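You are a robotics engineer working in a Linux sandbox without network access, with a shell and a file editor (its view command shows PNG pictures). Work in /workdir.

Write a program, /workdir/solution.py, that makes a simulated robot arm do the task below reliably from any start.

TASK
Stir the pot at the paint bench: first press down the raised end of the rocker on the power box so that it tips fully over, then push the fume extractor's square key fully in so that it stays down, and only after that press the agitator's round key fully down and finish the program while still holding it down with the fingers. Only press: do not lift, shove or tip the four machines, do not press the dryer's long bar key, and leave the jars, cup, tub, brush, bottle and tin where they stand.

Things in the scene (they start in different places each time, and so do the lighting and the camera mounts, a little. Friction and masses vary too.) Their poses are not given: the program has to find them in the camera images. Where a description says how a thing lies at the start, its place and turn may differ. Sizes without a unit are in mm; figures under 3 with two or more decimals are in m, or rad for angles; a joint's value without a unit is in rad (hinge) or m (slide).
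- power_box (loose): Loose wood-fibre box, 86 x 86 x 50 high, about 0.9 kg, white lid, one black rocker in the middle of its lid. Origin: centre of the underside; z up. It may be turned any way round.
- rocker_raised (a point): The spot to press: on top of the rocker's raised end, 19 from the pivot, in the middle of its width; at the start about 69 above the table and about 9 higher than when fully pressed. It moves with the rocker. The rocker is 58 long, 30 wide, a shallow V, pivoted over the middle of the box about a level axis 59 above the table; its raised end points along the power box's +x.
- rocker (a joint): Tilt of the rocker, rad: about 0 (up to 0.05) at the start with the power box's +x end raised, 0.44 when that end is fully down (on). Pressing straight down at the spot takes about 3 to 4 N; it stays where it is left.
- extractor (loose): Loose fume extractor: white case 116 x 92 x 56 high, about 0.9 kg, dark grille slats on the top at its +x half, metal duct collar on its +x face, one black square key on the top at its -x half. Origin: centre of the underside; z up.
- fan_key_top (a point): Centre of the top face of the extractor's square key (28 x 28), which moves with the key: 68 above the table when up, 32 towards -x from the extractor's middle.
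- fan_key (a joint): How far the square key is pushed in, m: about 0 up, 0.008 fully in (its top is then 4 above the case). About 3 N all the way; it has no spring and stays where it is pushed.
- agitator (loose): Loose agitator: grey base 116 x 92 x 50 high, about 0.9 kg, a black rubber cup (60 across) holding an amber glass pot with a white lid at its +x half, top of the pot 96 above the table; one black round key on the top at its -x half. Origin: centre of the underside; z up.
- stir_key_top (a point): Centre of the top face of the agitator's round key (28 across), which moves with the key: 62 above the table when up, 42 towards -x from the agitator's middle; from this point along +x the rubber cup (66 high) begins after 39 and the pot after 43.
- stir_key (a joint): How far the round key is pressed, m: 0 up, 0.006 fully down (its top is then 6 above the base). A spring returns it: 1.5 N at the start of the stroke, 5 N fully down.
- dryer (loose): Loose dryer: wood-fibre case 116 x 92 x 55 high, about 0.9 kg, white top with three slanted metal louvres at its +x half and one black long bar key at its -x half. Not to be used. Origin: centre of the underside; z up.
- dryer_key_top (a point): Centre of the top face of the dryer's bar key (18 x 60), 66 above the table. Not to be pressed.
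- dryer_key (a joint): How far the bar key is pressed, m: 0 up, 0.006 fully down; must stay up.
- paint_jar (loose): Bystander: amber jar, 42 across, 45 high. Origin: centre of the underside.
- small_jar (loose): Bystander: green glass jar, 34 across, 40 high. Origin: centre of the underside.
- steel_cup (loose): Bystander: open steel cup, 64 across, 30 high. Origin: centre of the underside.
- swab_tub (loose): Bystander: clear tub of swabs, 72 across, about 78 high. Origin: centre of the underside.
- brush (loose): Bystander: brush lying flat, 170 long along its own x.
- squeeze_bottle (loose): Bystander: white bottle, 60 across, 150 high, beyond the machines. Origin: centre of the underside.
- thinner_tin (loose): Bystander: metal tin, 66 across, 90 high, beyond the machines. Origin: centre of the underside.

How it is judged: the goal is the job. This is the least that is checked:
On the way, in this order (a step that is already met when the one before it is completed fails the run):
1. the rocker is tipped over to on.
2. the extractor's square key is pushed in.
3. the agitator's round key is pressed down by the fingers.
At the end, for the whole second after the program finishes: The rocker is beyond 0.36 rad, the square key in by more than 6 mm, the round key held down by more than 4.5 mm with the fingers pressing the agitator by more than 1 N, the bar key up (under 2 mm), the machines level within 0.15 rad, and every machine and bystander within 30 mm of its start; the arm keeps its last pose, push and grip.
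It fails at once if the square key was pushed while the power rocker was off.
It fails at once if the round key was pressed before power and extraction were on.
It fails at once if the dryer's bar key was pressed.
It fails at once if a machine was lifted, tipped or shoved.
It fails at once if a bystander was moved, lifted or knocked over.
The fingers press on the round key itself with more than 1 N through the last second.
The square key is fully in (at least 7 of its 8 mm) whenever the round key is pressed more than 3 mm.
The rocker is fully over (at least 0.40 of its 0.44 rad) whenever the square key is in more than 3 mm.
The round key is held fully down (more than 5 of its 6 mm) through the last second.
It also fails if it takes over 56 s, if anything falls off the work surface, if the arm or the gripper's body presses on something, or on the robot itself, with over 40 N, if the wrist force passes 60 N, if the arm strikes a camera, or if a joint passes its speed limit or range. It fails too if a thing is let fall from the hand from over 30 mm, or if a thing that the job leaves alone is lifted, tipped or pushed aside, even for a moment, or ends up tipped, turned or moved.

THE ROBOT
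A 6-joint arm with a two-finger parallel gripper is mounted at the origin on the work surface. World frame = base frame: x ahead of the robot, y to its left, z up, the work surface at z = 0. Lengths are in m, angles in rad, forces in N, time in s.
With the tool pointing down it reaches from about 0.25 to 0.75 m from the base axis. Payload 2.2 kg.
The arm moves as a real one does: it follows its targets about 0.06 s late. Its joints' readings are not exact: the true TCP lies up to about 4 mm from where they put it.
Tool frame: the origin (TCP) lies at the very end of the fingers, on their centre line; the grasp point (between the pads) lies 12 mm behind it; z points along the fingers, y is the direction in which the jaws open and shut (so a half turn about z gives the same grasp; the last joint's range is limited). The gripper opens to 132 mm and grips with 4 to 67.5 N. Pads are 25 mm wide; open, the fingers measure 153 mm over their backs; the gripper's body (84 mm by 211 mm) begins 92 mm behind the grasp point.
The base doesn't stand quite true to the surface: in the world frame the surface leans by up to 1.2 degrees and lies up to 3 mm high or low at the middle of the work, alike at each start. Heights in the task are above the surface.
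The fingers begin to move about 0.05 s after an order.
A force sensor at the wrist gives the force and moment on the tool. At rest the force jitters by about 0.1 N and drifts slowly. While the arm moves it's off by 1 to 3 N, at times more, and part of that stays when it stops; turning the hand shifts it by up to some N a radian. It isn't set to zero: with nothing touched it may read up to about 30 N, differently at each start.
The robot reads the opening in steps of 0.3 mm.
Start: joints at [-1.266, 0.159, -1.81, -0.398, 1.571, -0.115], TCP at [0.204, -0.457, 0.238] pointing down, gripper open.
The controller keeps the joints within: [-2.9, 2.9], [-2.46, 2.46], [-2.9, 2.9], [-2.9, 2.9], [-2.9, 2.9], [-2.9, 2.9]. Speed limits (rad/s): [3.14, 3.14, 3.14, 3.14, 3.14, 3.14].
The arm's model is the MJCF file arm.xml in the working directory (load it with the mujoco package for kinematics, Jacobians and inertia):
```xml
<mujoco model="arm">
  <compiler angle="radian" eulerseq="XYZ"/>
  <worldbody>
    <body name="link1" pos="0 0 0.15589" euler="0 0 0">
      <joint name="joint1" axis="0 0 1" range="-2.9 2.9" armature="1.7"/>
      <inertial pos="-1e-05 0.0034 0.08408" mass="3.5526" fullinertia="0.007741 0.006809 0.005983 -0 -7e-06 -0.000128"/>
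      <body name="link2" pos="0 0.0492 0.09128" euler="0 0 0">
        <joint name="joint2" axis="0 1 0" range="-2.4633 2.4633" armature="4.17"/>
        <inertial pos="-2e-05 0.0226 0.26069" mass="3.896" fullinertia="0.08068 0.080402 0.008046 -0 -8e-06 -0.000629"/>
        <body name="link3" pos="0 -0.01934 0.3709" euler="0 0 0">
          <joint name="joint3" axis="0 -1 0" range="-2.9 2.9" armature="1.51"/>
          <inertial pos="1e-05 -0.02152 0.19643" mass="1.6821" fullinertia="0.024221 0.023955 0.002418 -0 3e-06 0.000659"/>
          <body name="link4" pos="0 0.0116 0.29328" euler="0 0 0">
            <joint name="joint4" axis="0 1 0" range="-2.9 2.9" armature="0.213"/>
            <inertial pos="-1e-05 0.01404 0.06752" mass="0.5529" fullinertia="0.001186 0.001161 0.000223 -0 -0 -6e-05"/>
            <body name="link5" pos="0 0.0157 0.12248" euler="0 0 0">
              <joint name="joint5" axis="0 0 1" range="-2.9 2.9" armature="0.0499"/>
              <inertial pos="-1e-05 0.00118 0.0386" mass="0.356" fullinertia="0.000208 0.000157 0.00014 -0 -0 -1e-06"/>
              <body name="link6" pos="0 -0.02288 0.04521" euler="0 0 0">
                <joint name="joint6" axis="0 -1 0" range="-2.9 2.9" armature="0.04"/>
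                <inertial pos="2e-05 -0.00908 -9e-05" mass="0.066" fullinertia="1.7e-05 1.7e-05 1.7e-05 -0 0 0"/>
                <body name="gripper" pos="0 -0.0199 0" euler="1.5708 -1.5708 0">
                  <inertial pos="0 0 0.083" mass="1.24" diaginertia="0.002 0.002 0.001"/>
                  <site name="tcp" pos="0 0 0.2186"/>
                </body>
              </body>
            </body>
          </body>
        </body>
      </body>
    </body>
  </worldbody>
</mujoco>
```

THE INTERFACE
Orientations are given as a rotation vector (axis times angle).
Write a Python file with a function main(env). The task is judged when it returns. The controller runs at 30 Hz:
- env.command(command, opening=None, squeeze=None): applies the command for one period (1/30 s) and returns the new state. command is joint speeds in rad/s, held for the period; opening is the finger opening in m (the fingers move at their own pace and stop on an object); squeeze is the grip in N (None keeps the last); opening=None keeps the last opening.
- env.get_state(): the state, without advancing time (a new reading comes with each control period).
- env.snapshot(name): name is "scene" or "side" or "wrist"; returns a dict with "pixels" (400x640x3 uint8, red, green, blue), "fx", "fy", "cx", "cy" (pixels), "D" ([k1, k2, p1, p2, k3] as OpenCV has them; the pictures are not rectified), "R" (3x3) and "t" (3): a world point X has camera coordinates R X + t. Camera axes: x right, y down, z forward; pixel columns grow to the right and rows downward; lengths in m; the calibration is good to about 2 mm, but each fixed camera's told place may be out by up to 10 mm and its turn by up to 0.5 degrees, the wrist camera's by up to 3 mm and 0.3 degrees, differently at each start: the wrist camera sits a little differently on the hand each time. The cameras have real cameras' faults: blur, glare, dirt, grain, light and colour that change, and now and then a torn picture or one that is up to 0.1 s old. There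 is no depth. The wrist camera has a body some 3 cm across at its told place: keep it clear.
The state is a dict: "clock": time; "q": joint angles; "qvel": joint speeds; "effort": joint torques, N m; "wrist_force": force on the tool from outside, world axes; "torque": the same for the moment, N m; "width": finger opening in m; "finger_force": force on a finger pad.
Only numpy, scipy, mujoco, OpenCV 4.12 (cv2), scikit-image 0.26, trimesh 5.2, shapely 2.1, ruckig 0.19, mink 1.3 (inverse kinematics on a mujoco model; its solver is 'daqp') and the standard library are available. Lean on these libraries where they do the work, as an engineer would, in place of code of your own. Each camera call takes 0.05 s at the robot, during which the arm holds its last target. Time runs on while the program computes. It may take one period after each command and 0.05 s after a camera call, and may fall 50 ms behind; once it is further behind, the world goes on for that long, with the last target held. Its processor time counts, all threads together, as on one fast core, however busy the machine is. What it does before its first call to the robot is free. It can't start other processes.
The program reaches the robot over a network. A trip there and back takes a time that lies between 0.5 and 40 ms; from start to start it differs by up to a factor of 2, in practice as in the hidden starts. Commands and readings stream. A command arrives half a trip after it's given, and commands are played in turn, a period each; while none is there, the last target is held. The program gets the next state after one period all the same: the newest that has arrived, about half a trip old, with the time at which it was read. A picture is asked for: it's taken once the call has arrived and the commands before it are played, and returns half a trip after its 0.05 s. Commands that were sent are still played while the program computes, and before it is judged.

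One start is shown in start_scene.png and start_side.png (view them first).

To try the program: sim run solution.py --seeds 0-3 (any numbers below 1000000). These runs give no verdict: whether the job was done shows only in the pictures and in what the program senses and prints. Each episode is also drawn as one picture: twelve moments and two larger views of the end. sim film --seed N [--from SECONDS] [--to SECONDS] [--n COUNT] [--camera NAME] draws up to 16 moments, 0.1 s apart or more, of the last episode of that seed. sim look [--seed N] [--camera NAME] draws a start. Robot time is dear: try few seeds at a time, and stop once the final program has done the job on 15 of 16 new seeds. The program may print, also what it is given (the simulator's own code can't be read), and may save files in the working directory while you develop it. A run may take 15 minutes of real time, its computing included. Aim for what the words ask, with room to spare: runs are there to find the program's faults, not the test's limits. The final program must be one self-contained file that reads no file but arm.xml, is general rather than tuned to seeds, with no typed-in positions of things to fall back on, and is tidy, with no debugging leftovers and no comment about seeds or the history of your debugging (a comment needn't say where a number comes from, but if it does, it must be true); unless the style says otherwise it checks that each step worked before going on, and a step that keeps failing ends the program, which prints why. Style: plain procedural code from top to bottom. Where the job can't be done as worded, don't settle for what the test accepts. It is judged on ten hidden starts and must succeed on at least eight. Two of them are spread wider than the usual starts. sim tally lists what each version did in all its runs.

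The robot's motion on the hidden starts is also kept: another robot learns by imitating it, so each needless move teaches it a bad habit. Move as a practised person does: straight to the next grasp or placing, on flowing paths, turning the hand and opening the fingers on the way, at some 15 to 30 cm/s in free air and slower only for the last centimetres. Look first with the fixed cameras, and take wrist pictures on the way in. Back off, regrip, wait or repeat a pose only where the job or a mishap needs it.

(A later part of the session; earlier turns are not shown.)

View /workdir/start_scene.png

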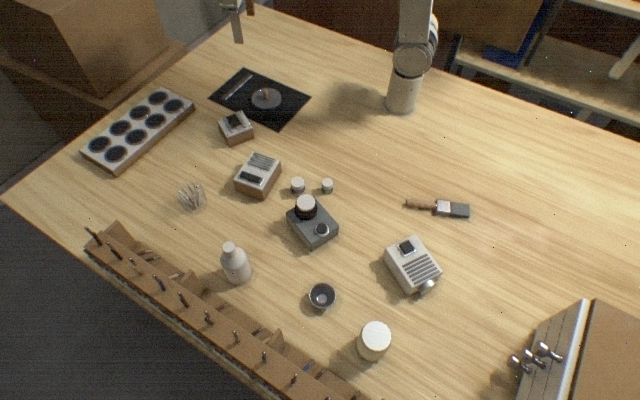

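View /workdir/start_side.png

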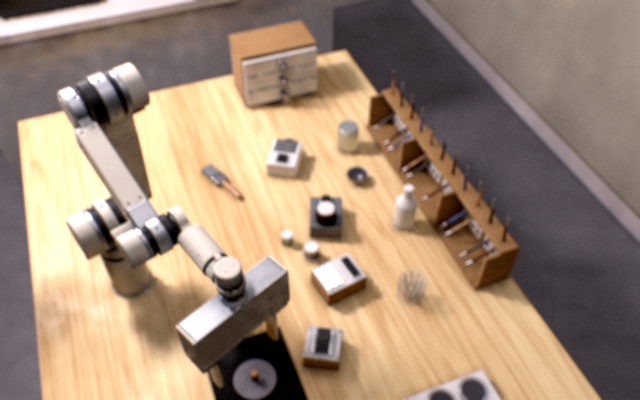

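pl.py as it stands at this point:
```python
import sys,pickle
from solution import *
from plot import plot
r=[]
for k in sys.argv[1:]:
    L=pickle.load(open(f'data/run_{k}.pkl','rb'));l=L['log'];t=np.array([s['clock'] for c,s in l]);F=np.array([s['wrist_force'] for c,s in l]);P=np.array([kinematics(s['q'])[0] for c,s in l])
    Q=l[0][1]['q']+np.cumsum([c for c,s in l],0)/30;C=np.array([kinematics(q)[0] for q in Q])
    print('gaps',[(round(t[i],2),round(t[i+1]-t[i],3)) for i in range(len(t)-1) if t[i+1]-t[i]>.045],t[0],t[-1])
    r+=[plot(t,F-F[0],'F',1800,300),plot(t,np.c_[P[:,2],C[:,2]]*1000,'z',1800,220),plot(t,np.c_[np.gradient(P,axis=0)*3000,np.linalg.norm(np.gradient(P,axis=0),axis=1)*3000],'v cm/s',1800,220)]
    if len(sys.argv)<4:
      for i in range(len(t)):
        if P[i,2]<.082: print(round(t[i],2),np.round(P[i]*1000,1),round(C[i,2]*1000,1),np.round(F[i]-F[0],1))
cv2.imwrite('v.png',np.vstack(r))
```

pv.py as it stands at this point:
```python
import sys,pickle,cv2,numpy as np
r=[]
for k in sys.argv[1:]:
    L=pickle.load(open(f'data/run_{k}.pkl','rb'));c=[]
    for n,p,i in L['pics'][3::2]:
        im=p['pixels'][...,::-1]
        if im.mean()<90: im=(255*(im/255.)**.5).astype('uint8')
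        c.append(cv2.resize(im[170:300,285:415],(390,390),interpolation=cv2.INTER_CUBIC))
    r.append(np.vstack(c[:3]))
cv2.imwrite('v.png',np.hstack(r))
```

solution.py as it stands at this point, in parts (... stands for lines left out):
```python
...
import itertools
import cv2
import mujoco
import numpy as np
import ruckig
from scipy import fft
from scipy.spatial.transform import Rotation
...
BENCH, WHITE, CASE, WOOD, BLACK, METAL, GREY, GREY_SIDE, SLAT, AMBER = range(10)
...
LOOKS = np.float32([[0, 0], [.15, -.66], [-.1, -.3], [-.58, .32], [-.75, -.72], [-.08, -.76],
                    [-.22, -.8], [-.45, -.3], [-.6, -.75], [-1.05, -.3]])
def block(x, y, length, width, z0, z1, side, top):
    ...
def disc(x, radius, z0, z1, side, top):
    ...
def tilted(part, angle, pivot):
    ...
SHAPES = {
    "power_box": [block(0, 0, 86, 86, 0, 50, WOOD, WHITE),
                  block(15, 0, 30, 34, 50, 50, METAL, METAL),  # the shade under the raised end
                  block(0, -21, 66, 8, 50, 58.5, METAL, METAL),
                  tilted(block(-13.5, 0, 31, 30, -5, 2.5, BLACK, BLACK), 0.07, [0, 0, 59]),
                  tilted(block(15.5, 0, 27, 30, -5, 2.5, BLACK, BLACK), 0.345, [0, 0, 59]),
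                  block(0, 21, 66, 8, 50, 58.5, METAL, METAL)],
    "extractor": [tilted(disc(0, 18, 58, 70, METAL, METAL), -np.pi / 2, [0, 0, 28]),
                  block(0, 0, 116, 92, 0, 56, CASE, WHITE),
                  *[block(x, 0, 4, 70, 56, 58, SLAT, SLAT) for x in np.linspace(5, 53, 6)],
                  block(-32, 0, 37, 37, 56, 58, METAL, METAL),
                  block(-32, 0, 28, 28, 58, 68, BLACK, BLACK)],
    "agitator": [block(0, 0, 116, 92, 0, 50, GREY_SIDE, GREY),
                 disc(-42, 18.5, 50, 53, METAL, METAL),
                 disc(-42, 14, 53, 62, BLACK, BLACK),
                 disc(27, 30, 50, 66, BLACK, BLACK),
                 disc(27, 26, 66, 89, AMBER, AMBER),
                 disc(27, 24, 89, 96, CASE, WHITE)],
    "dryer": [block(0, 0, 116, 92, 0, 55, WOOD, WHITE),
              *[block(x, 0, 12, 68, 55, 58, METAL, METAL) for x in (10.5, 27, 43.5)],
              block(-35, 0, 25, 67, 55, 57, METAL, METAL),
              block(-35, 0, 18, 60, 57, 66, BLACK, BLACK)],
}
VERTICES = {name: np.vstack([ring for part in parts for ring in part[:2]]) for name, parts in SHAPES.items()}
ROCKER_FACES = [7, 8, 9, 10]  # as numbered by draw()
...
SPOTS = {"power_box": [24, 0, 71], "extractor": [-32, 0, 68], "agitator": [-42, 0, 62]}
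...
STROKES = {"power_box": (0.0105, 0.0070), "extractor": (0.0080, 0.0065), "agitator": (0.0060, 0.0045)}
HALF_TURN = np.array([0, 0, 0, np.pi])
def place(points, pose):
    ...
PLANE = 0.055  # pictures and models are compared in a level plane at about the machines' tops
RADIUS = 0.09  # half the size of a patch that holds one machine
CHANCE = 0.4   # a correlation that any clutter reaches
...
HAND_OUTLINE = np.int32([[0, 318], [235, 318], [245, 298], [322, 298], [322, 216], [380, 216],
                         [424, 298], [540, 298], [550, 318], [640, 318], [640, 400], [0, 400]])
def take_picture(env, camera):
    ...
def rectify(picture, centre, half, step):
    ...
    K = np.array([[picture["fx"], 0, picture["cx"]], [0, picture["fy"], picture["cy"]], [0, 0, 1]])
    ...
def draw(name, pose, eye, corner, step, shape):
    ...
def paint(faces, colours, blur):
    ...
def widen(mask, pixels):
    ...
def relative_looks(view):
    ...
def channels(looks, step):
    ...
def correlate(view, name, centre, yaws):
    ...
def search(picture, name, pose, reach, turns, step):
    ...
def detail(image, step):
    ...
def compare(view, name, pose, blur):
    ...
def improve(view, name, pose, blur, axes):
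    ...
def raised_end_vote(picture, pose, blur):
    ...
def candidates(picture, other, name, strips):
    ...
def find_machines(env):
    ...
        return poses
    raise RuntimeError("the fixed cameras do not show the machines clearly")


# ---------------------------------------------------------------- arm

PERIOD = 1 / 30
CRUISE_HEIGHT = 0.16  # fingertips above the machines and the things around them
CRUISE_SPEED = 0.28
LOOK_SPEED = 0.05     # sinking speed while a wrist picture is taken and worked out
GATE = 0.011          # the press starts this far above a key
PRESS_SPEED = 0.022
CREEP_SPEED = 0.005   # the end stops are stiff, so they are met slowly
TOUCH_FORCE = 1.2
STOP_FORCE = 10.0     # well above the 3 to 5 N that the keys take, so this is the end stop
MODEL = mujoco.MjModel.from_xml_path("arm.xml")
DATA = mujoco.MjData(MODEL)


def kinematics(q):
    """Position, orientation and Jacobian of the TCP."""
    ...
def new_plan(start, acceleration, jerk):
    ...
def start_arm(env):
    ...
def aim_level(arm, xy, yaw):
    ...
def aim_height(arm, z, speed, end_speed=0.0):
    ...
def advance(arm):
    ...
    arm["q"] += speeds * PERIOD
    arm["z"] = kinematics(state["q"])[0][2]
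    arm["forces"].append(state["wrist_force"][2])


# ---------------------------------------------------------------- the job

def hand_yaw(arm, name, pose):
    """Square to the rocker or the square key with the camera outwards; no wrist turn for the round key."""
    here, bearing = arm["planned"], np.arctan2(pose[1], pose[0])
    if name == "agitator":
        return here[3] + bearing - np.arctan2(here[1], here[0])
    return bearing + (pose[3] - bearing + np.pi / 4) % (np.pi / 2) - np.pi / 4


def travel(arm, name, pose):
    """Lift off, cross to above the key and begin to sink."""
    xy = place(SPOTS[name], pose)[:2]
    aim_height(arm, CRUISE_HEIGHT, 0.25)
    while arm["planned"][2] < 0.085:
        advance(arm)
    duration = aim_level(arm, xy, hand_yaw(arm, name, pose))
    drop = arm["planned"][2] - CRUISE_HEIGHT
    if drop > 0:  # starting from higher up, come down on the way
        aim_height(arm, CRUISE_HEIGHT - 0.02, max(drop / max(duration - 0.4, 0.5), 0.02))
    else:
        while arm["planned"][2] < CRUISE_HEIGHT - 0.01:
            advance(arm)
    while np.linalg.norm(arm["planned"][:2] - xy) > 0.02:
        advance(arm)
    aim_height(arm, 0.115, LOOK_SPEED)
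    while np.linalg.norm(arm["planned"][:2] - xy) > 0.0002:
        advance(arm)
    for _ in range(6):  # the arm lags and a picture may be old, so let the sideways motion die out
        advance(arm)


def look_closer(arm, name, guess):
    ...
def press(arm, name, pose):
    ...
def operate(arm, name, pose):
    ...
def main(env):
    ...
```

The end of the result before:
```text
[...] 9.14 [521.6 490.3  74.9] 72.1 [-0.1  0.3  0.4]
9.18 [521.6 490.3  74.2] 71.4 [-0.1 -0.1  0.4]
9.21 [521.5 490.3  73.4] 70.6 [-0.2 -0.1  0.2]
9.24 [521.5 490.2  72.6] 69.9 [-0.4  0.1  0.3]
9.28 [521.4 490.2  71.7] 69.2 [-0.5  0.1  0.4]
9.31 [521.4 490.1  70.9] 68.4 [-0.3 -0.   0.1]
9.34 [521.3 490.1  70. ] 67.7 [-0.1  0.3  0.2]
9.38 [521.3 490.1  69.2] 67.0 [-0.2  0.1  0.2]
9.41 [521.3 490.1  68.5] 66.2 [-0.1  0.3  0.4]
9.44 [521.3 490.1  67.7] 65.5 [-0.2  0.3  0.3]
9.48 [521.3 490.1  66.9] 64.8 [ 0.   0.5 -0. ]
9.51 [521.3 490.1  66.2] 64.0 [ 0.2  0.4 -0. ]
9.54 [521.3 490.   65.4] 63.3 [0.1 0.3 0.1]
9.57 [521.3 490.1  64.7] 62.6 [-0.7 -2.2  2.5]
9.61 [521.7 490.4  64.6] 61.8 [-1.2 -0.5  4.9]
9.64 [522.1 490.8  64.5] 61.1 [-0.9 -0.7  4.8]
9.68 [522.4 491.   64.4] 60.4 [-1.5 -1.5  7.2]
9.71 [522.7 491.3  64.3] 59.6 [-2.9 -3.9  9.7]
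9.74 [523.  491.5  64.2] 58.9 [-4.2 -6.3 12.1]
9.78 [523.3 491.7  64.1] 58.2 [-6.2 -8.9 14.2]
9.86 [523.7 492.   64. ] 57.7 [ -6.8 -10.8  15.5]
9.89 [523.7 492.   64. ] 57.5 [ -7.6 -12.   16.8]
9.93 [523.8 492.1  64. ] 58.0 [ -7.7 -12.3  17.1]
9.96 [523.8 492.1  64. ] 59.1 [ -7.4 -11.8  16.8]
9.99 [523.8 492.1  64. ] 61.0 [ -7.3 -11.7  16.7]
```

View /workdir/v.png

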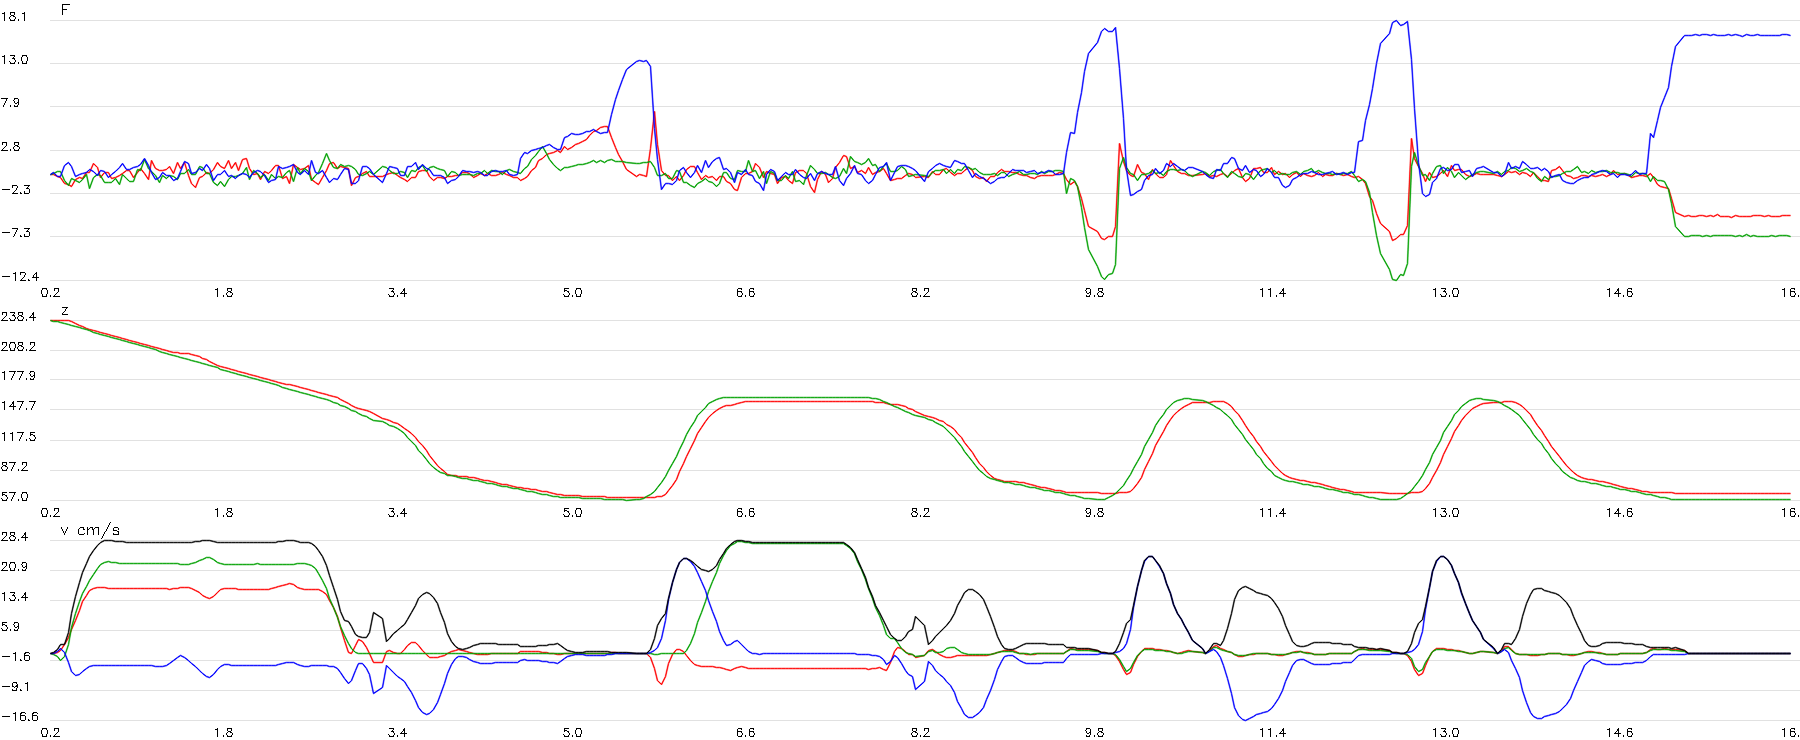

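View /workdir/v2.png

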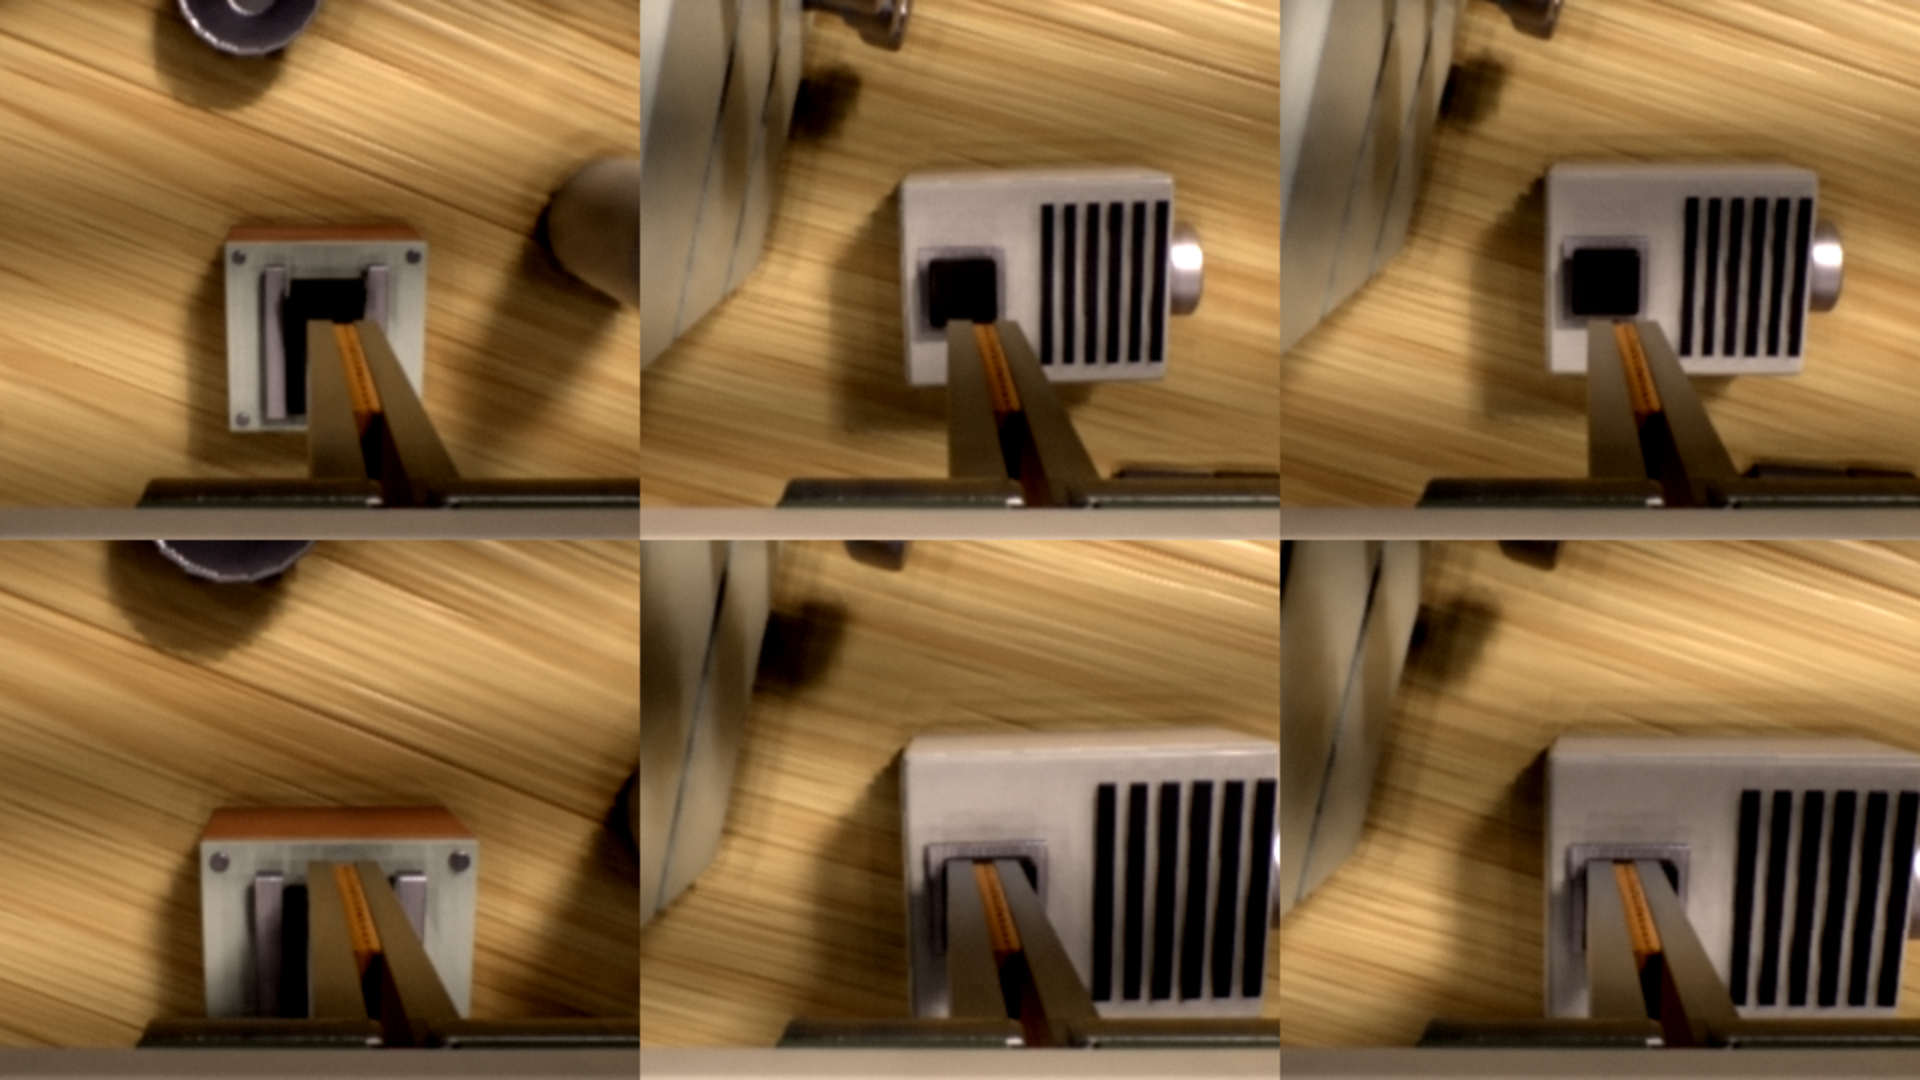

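```bash
cd /workdir; cat > t8.py <<'E'
import pickle,glob
import solution as S
from solution import *
np.set_printoptions(suppress=True,precision=3)
L=pickle.load(open('data/run_31761.pkl','rb'))
a=[s for c,s in L['log'] if 9.3<s['clock']<9.32][0];b=[s for c,s in L['log'] if 9.88<s['clock']<9.9][0]
print(b['wrist_force']-a['wrist_force'],b['torque']-a['torque'],kinematics(b['q'])[:2])
def rect(p,z):
    S.PLANE=z;p=dict(p);p['clear']=np.ones((400,640),'uint8');v=rectify(p,[.6,.1],np.array([.45,.75]),.002);im=np.uint8(v['rgb'][...,::-1]).copy()
    for x in np.arange(.2,1.05,.1):
        for y in np.arange(-.6,.85,.1): cv2.circle(im,tuple(np.int32(np.round((np.array([x,y])-v['corner'])/.002))),2+2*(abs(y)<.01 or abs(x-.5)<.01),(0,0,255),-1)
    return im
d=pickle.load(open('data/cap_1.pkl','rb'))
cv2.imwrite('v.png',np.vstack([np.hstack([rect(p,z) for z in (0,.168) for p in P]) for P in ([L['pics'][0][1],L['pics'][1][1]],[d['scene'][0],d['side'][0]])]))
E
python t8.py; sim film --seed 205 --camera side --from 9.5 --to 9.9 --n 2
```

View /workdir/v.png

View /workdir/pics/film_43_205.png

```text
[ -7.329 -12.037  16.708] [0.156 1.074 0.844] (array([0.524, 0.492, 0.064]), array([[ 0.966,  0.26 ,  0.011],
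       [ 0.259, -0.966,  0.009],
       [ 0.013, -0.006, -1.   ]]))
picture: /workdir/pics/part_1_205.png
```

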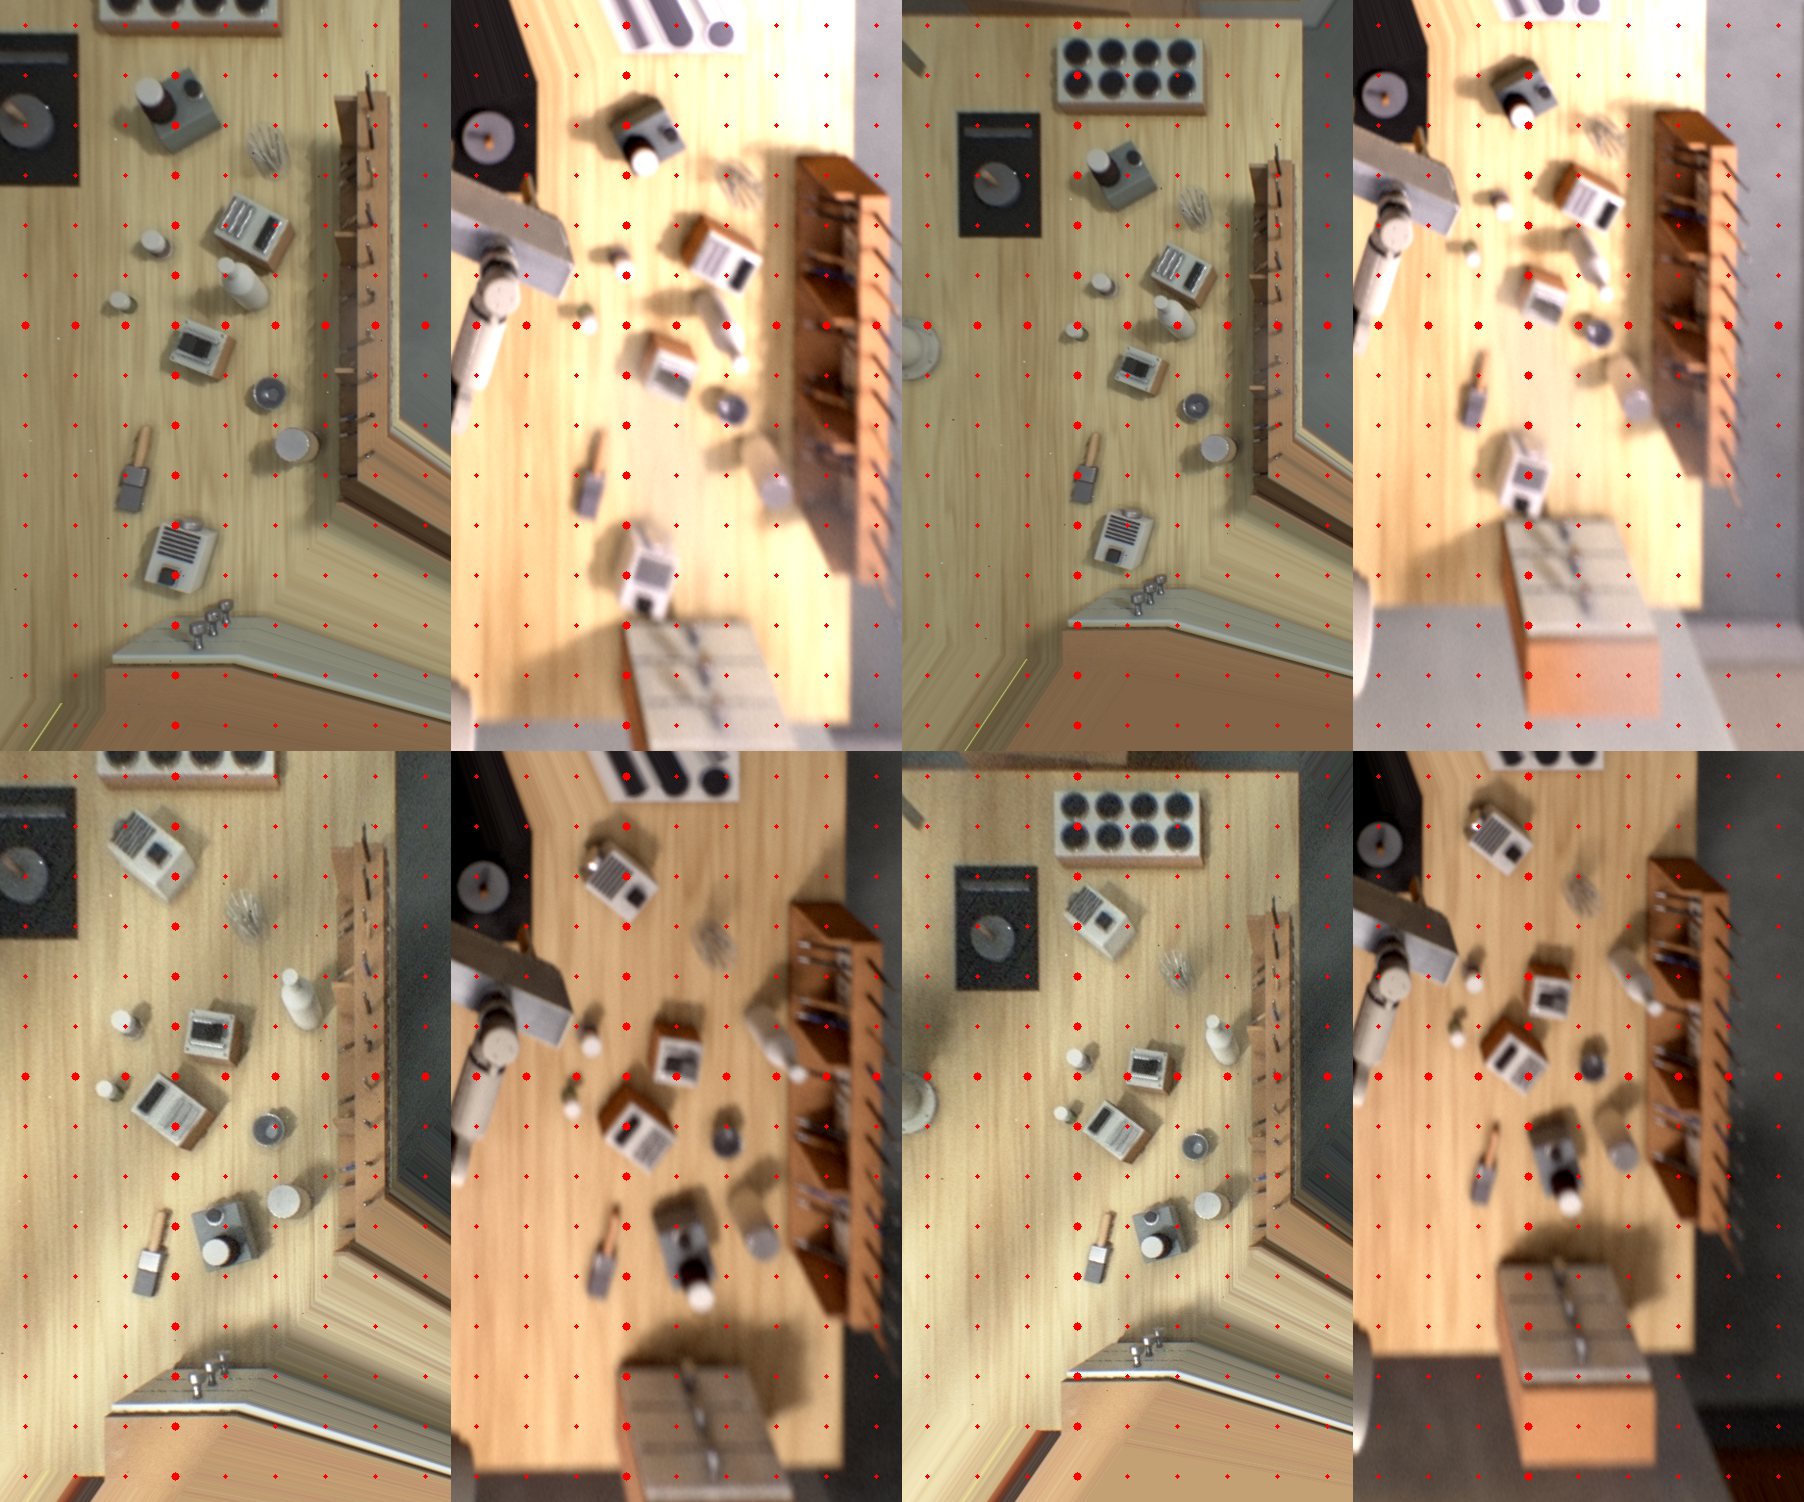

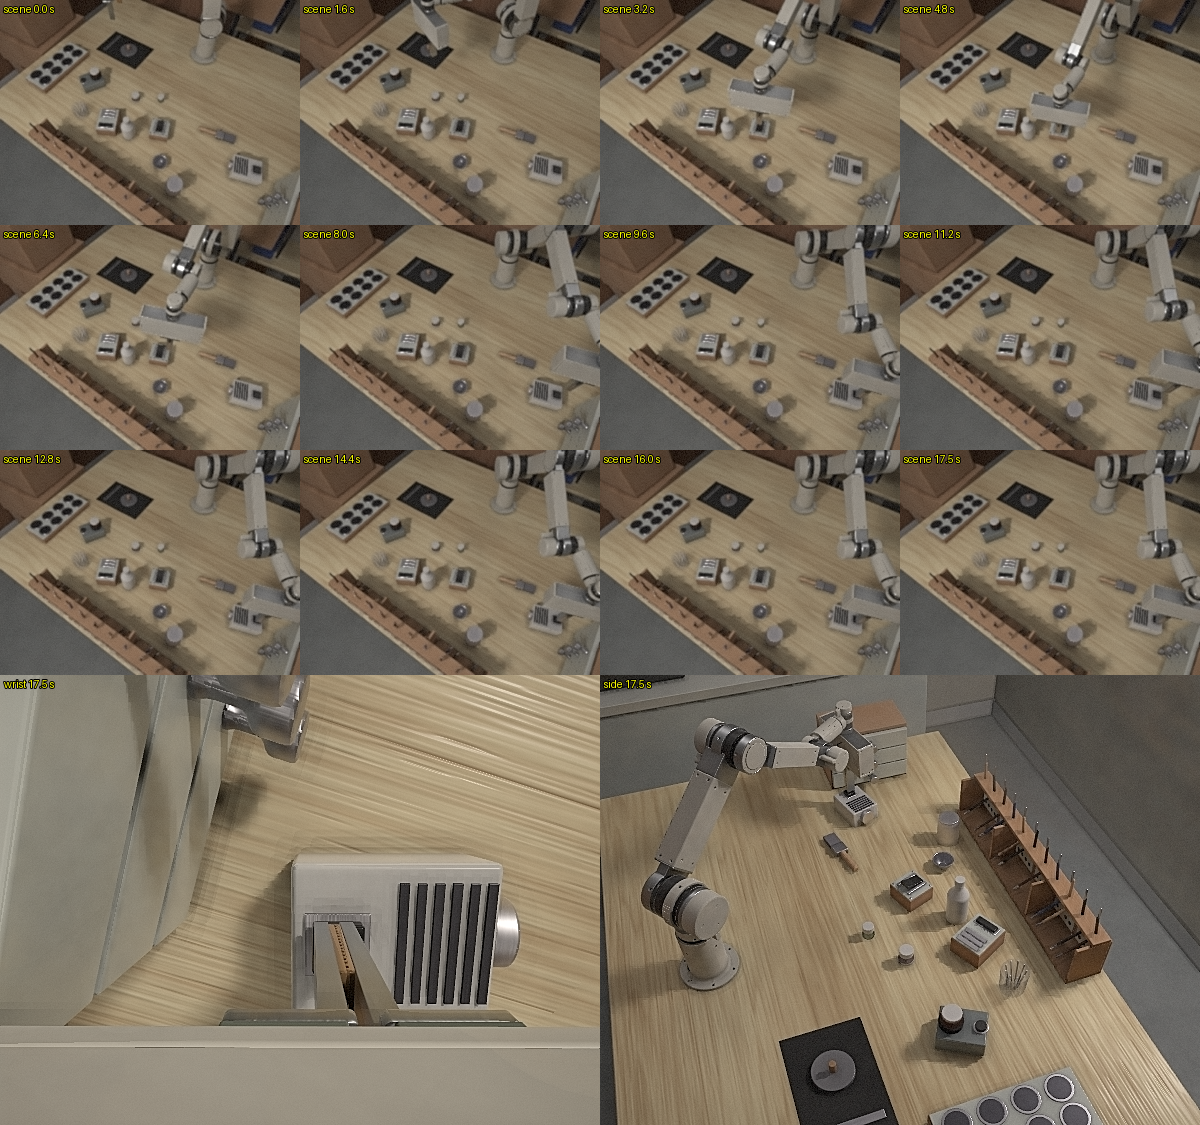

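```bash
cd /workdir; python - <<'E'
s=open('solution.py').read()
def rep(a,b):
    global s
    assert a in s,a
    s=s.replace(a,b)
a=s.index('def hand_yaw');b=s.index('def travel')
s=s[:a]+'''def hand_yaw(arm, name, pose):
    """The hand's turn for a key: its body within the work area first, then square to the key, then least turned."""
    here, spot = arm["planned"], place(SPOTS[name], pose)
    bearing = np.arctan2(spot[1], spot[0])
    yaws = bearing + np.linspace(-1.3, 1.3, 261)
    along, across = np.abs(np.cos(yaws)), np.abs(np.sin(yaws))
    extent = np.c_[along, across] * BODY[0] / 2 + np.c_[across, along] * BODY[1] / 2
    cost = 1000 * np.maximum(spot[:2] + extent - WORK_LIMITS, 0).sum(1)
    if name == "agitator":  # a round key, so the wrist can stay as it is
        cost += np.abs(yaws - bearing - (here[3] - np.arctan2(here[1], here[0])))
    else:
        cost += np.abs(yaws - bearing) + 3 * np.abs((yaws - pose[3] + np.pi / 4) % (np.pi / 2) - np.pi / 4)
    return yaws[cost.argmin()]


'''+s[b:]
rep('''CRUISE_HEIGHT = 0.16  # fingertips above the machines and the things around them
CRUISE_SPEED = 0.28
LOOK_SPEED = 0.05     # sinking speed while a wrist picture is taken and worked out
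GATE = 0.011          # the press starts this far above a key
PRESS_SPEED = 0.022
CREEP_SPEED = 0.005   # the end stops are stiff, so they are met slowly
TOUCH_FORCE = 1.2
STOP_FORCE = 10.0     # well''','''BODY = (0.084, 0.211)        # the gripper's body along the tool's x and y
WORK_LIMITS = (0.83, 0.555)  # x and y that the lowered body keeps within: tall furniture lines the bench
CRUISE_HEIGHT = 0.175        # fingertips above the machines and the things among them
CRUISE_SPEED = 0.28
LOOK_SPEED = 0.055           # sinking speed while a wrist picture is taken and worked out
GATE = 0.011                 # the press starts this far above a key
PRESS_SPEED = 0.022
CREEP_SPEED = 0.005          # the end stops are stiff, so they are met slowly
TOUCH_FORCE = 1.2
STOP_FORCE = 10.0            # well''')
rep('xy) > 0.02:','xy) > 0.03:')
rep('''        while arm["planned"][2] < CRUISE_HEIGHT - 0.01:''','''        while arm["planned"][2] < CRUISE_HEIGHT - 0.015:''')
rep('aim_height(arm, CRUISE_HEIGHT, 0.25)','aim_height(arm, CRUISE_HEIGHT, 0.27)')
open('solution.py','w').write(s)
E
cat solution.py wrap2.txt wrap.txt > dev.py; sim run dev.py --seeds 205 | tee o.txt
cat > wrap3.txt <<'E'
_hy=hand_yaw
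def hand_yaw(arm,name,pose):
    y=_hy(arm,name,pose);b=np.arctan2(pose[1],pose[0])
    return y if name=='agitator' else y-np.sign(y-b)*np.pi/4
E
cat solution.py wrap2.txt wrap3.txt wrap.txt > dev.py; sim run dev.py --seeds 5-6 | tee -a o.txt;  python pl.py $(grep key\ [0-9] o.txt | awk '{print $2}') | grep gaps; mv v.png v2.png; python pv.py $(grep key\ [0-9] o.txt | awk '{print $2}')
```

View /workdir/v.png

View /workdir/v2.png

```text
seed 205: ran (21.57 s, 0.31 s of it while the program computed)
  peaks (forces smoothed over 0.04 s; joint_speed as a share of its limit): {'wrist_N': 13.74, 'joint_speed': 0.25}
  printed:
    seen: power_box 0.74, extractor 0.65, agitator 0.77, dryer 0.75
    the rocker's raised end is told by a margin of 0.77
    power_box: wrist match 0.51, 4 mm from the guess
    power_box: 10.2 mm of stroke, stopped with 12 N
      dz -4.2
    extractor: wrist match 0.59, 5 mm from the guess
    extractor: 7.9 mm of stroke, stopped with 11 N
      dz -7.3
    agitator: wrist match 0.78, 4 mm from the guess
    agitator: 6.4 mm of stroke, stopped with 11 N
      dz -1.6
    done: power on, extraction on, holding the agitator's key
    key 31761
seed 205 drawn, picture: /workdir/pics/film_44_205.png
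1 run
seed 5: ran (17.73 s, 0.24 s of it while the program computed)
  peaks (forces smoothed over 0.04 s; joint_speed as a share of its limit): {'wrist_N': 13.21, 'joint_speed': 0.29}
  printed:
    seen: power_box 0.74, extractor 0.65, agitator 0.78, dryer 0.71
    the rocker's raised end is told by a margin of 0.84
    power_box: wrist match 0.67, 3 mm from the guess
    power_box: 10.6 mm of stroke, stopped with 12 N
      dz 1.6
    extractor: wrist match 0.68, 5 mm from the guess
    extractor: 8.5 mm of stroke, stopped with 11 N
      dz 3.2
    agitator: wrist match 0.73, 4 mm from the guess
    agitator: 6.0 mm of stroke, stopped with 12 N
      dz 2.3
    done: power on, extraction on, holding the agitator's key
    key 33585
seed 6: ran (18.15 s, 0.29 s of it while the program computed)
  peaks (forces smoothed over 0.04 s; joint_speed as a share of its limit): {'wrist_N': 18.11, 'joint_speed': 0.33}
  printed:
    seen: power_box 0.77, extractor 0.73, agitator 0.73, dryer 0.79
    the rocker's raised end is told by a margin of 1.10
    power_box: wrist match 0.69, 9 mm from the guess
    power_box: 12.0 mm of stroke, stopped with 13 N
      dz 0.8
    extractor: wrist match 0.63, 2 mm from the guess
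    extractor: 8.3 mm of stroke, stopped with 11 N
      dz -3.9
    agitator: wrist match 0.79, 5 mm from the guess
    agitator: 6.6 mm of stroke, stopped with 11 N
      dz -1.6
    done: power on, extraction on, holding the agitator's key
    key 28866
seed 5 drawn, picture: /workdir/pics/film_46_5.png
seed 6 drawn, picture: /workdir/pics/film_46_6.png
2 run
gaps [(np.float64(3.42), np.float64(0.083)), (np.float64(5.93), np.float64(0.092)), (np.float64(8.59), np.float64(0.083)), (np.float64(12.01), np.float64(0.083)), (np.float64(16.39), np.float64(0.092)), (np.float64(19.22), np.float64(0.083))] 0.45 20.2667
gaps [(np.float64(4.02), np.float64(0.083)), (np.float64(6.43), np.float64(0.083)), (np.float64(9.08), np.float64(0.092)), (np.float64(11.44), np.float64(0.083)), (np.float64(12.99), np.float64(0.083)), (np.float64(15.38), np.float64(0.092))] 0.3833 16.4333
gaps [(np.float64(3.23), np.float64(0.083)), (np.float64(5.82), np.float64(0.083)), (np.float64(7.87), np.float64(0.092)), (np.float64(10.59), np.float64(0.083)), (np.float64(13.01), np.float64(0.083)), (np.float64(15.79), np.float64(0.092))] 0.4333 16.85
```

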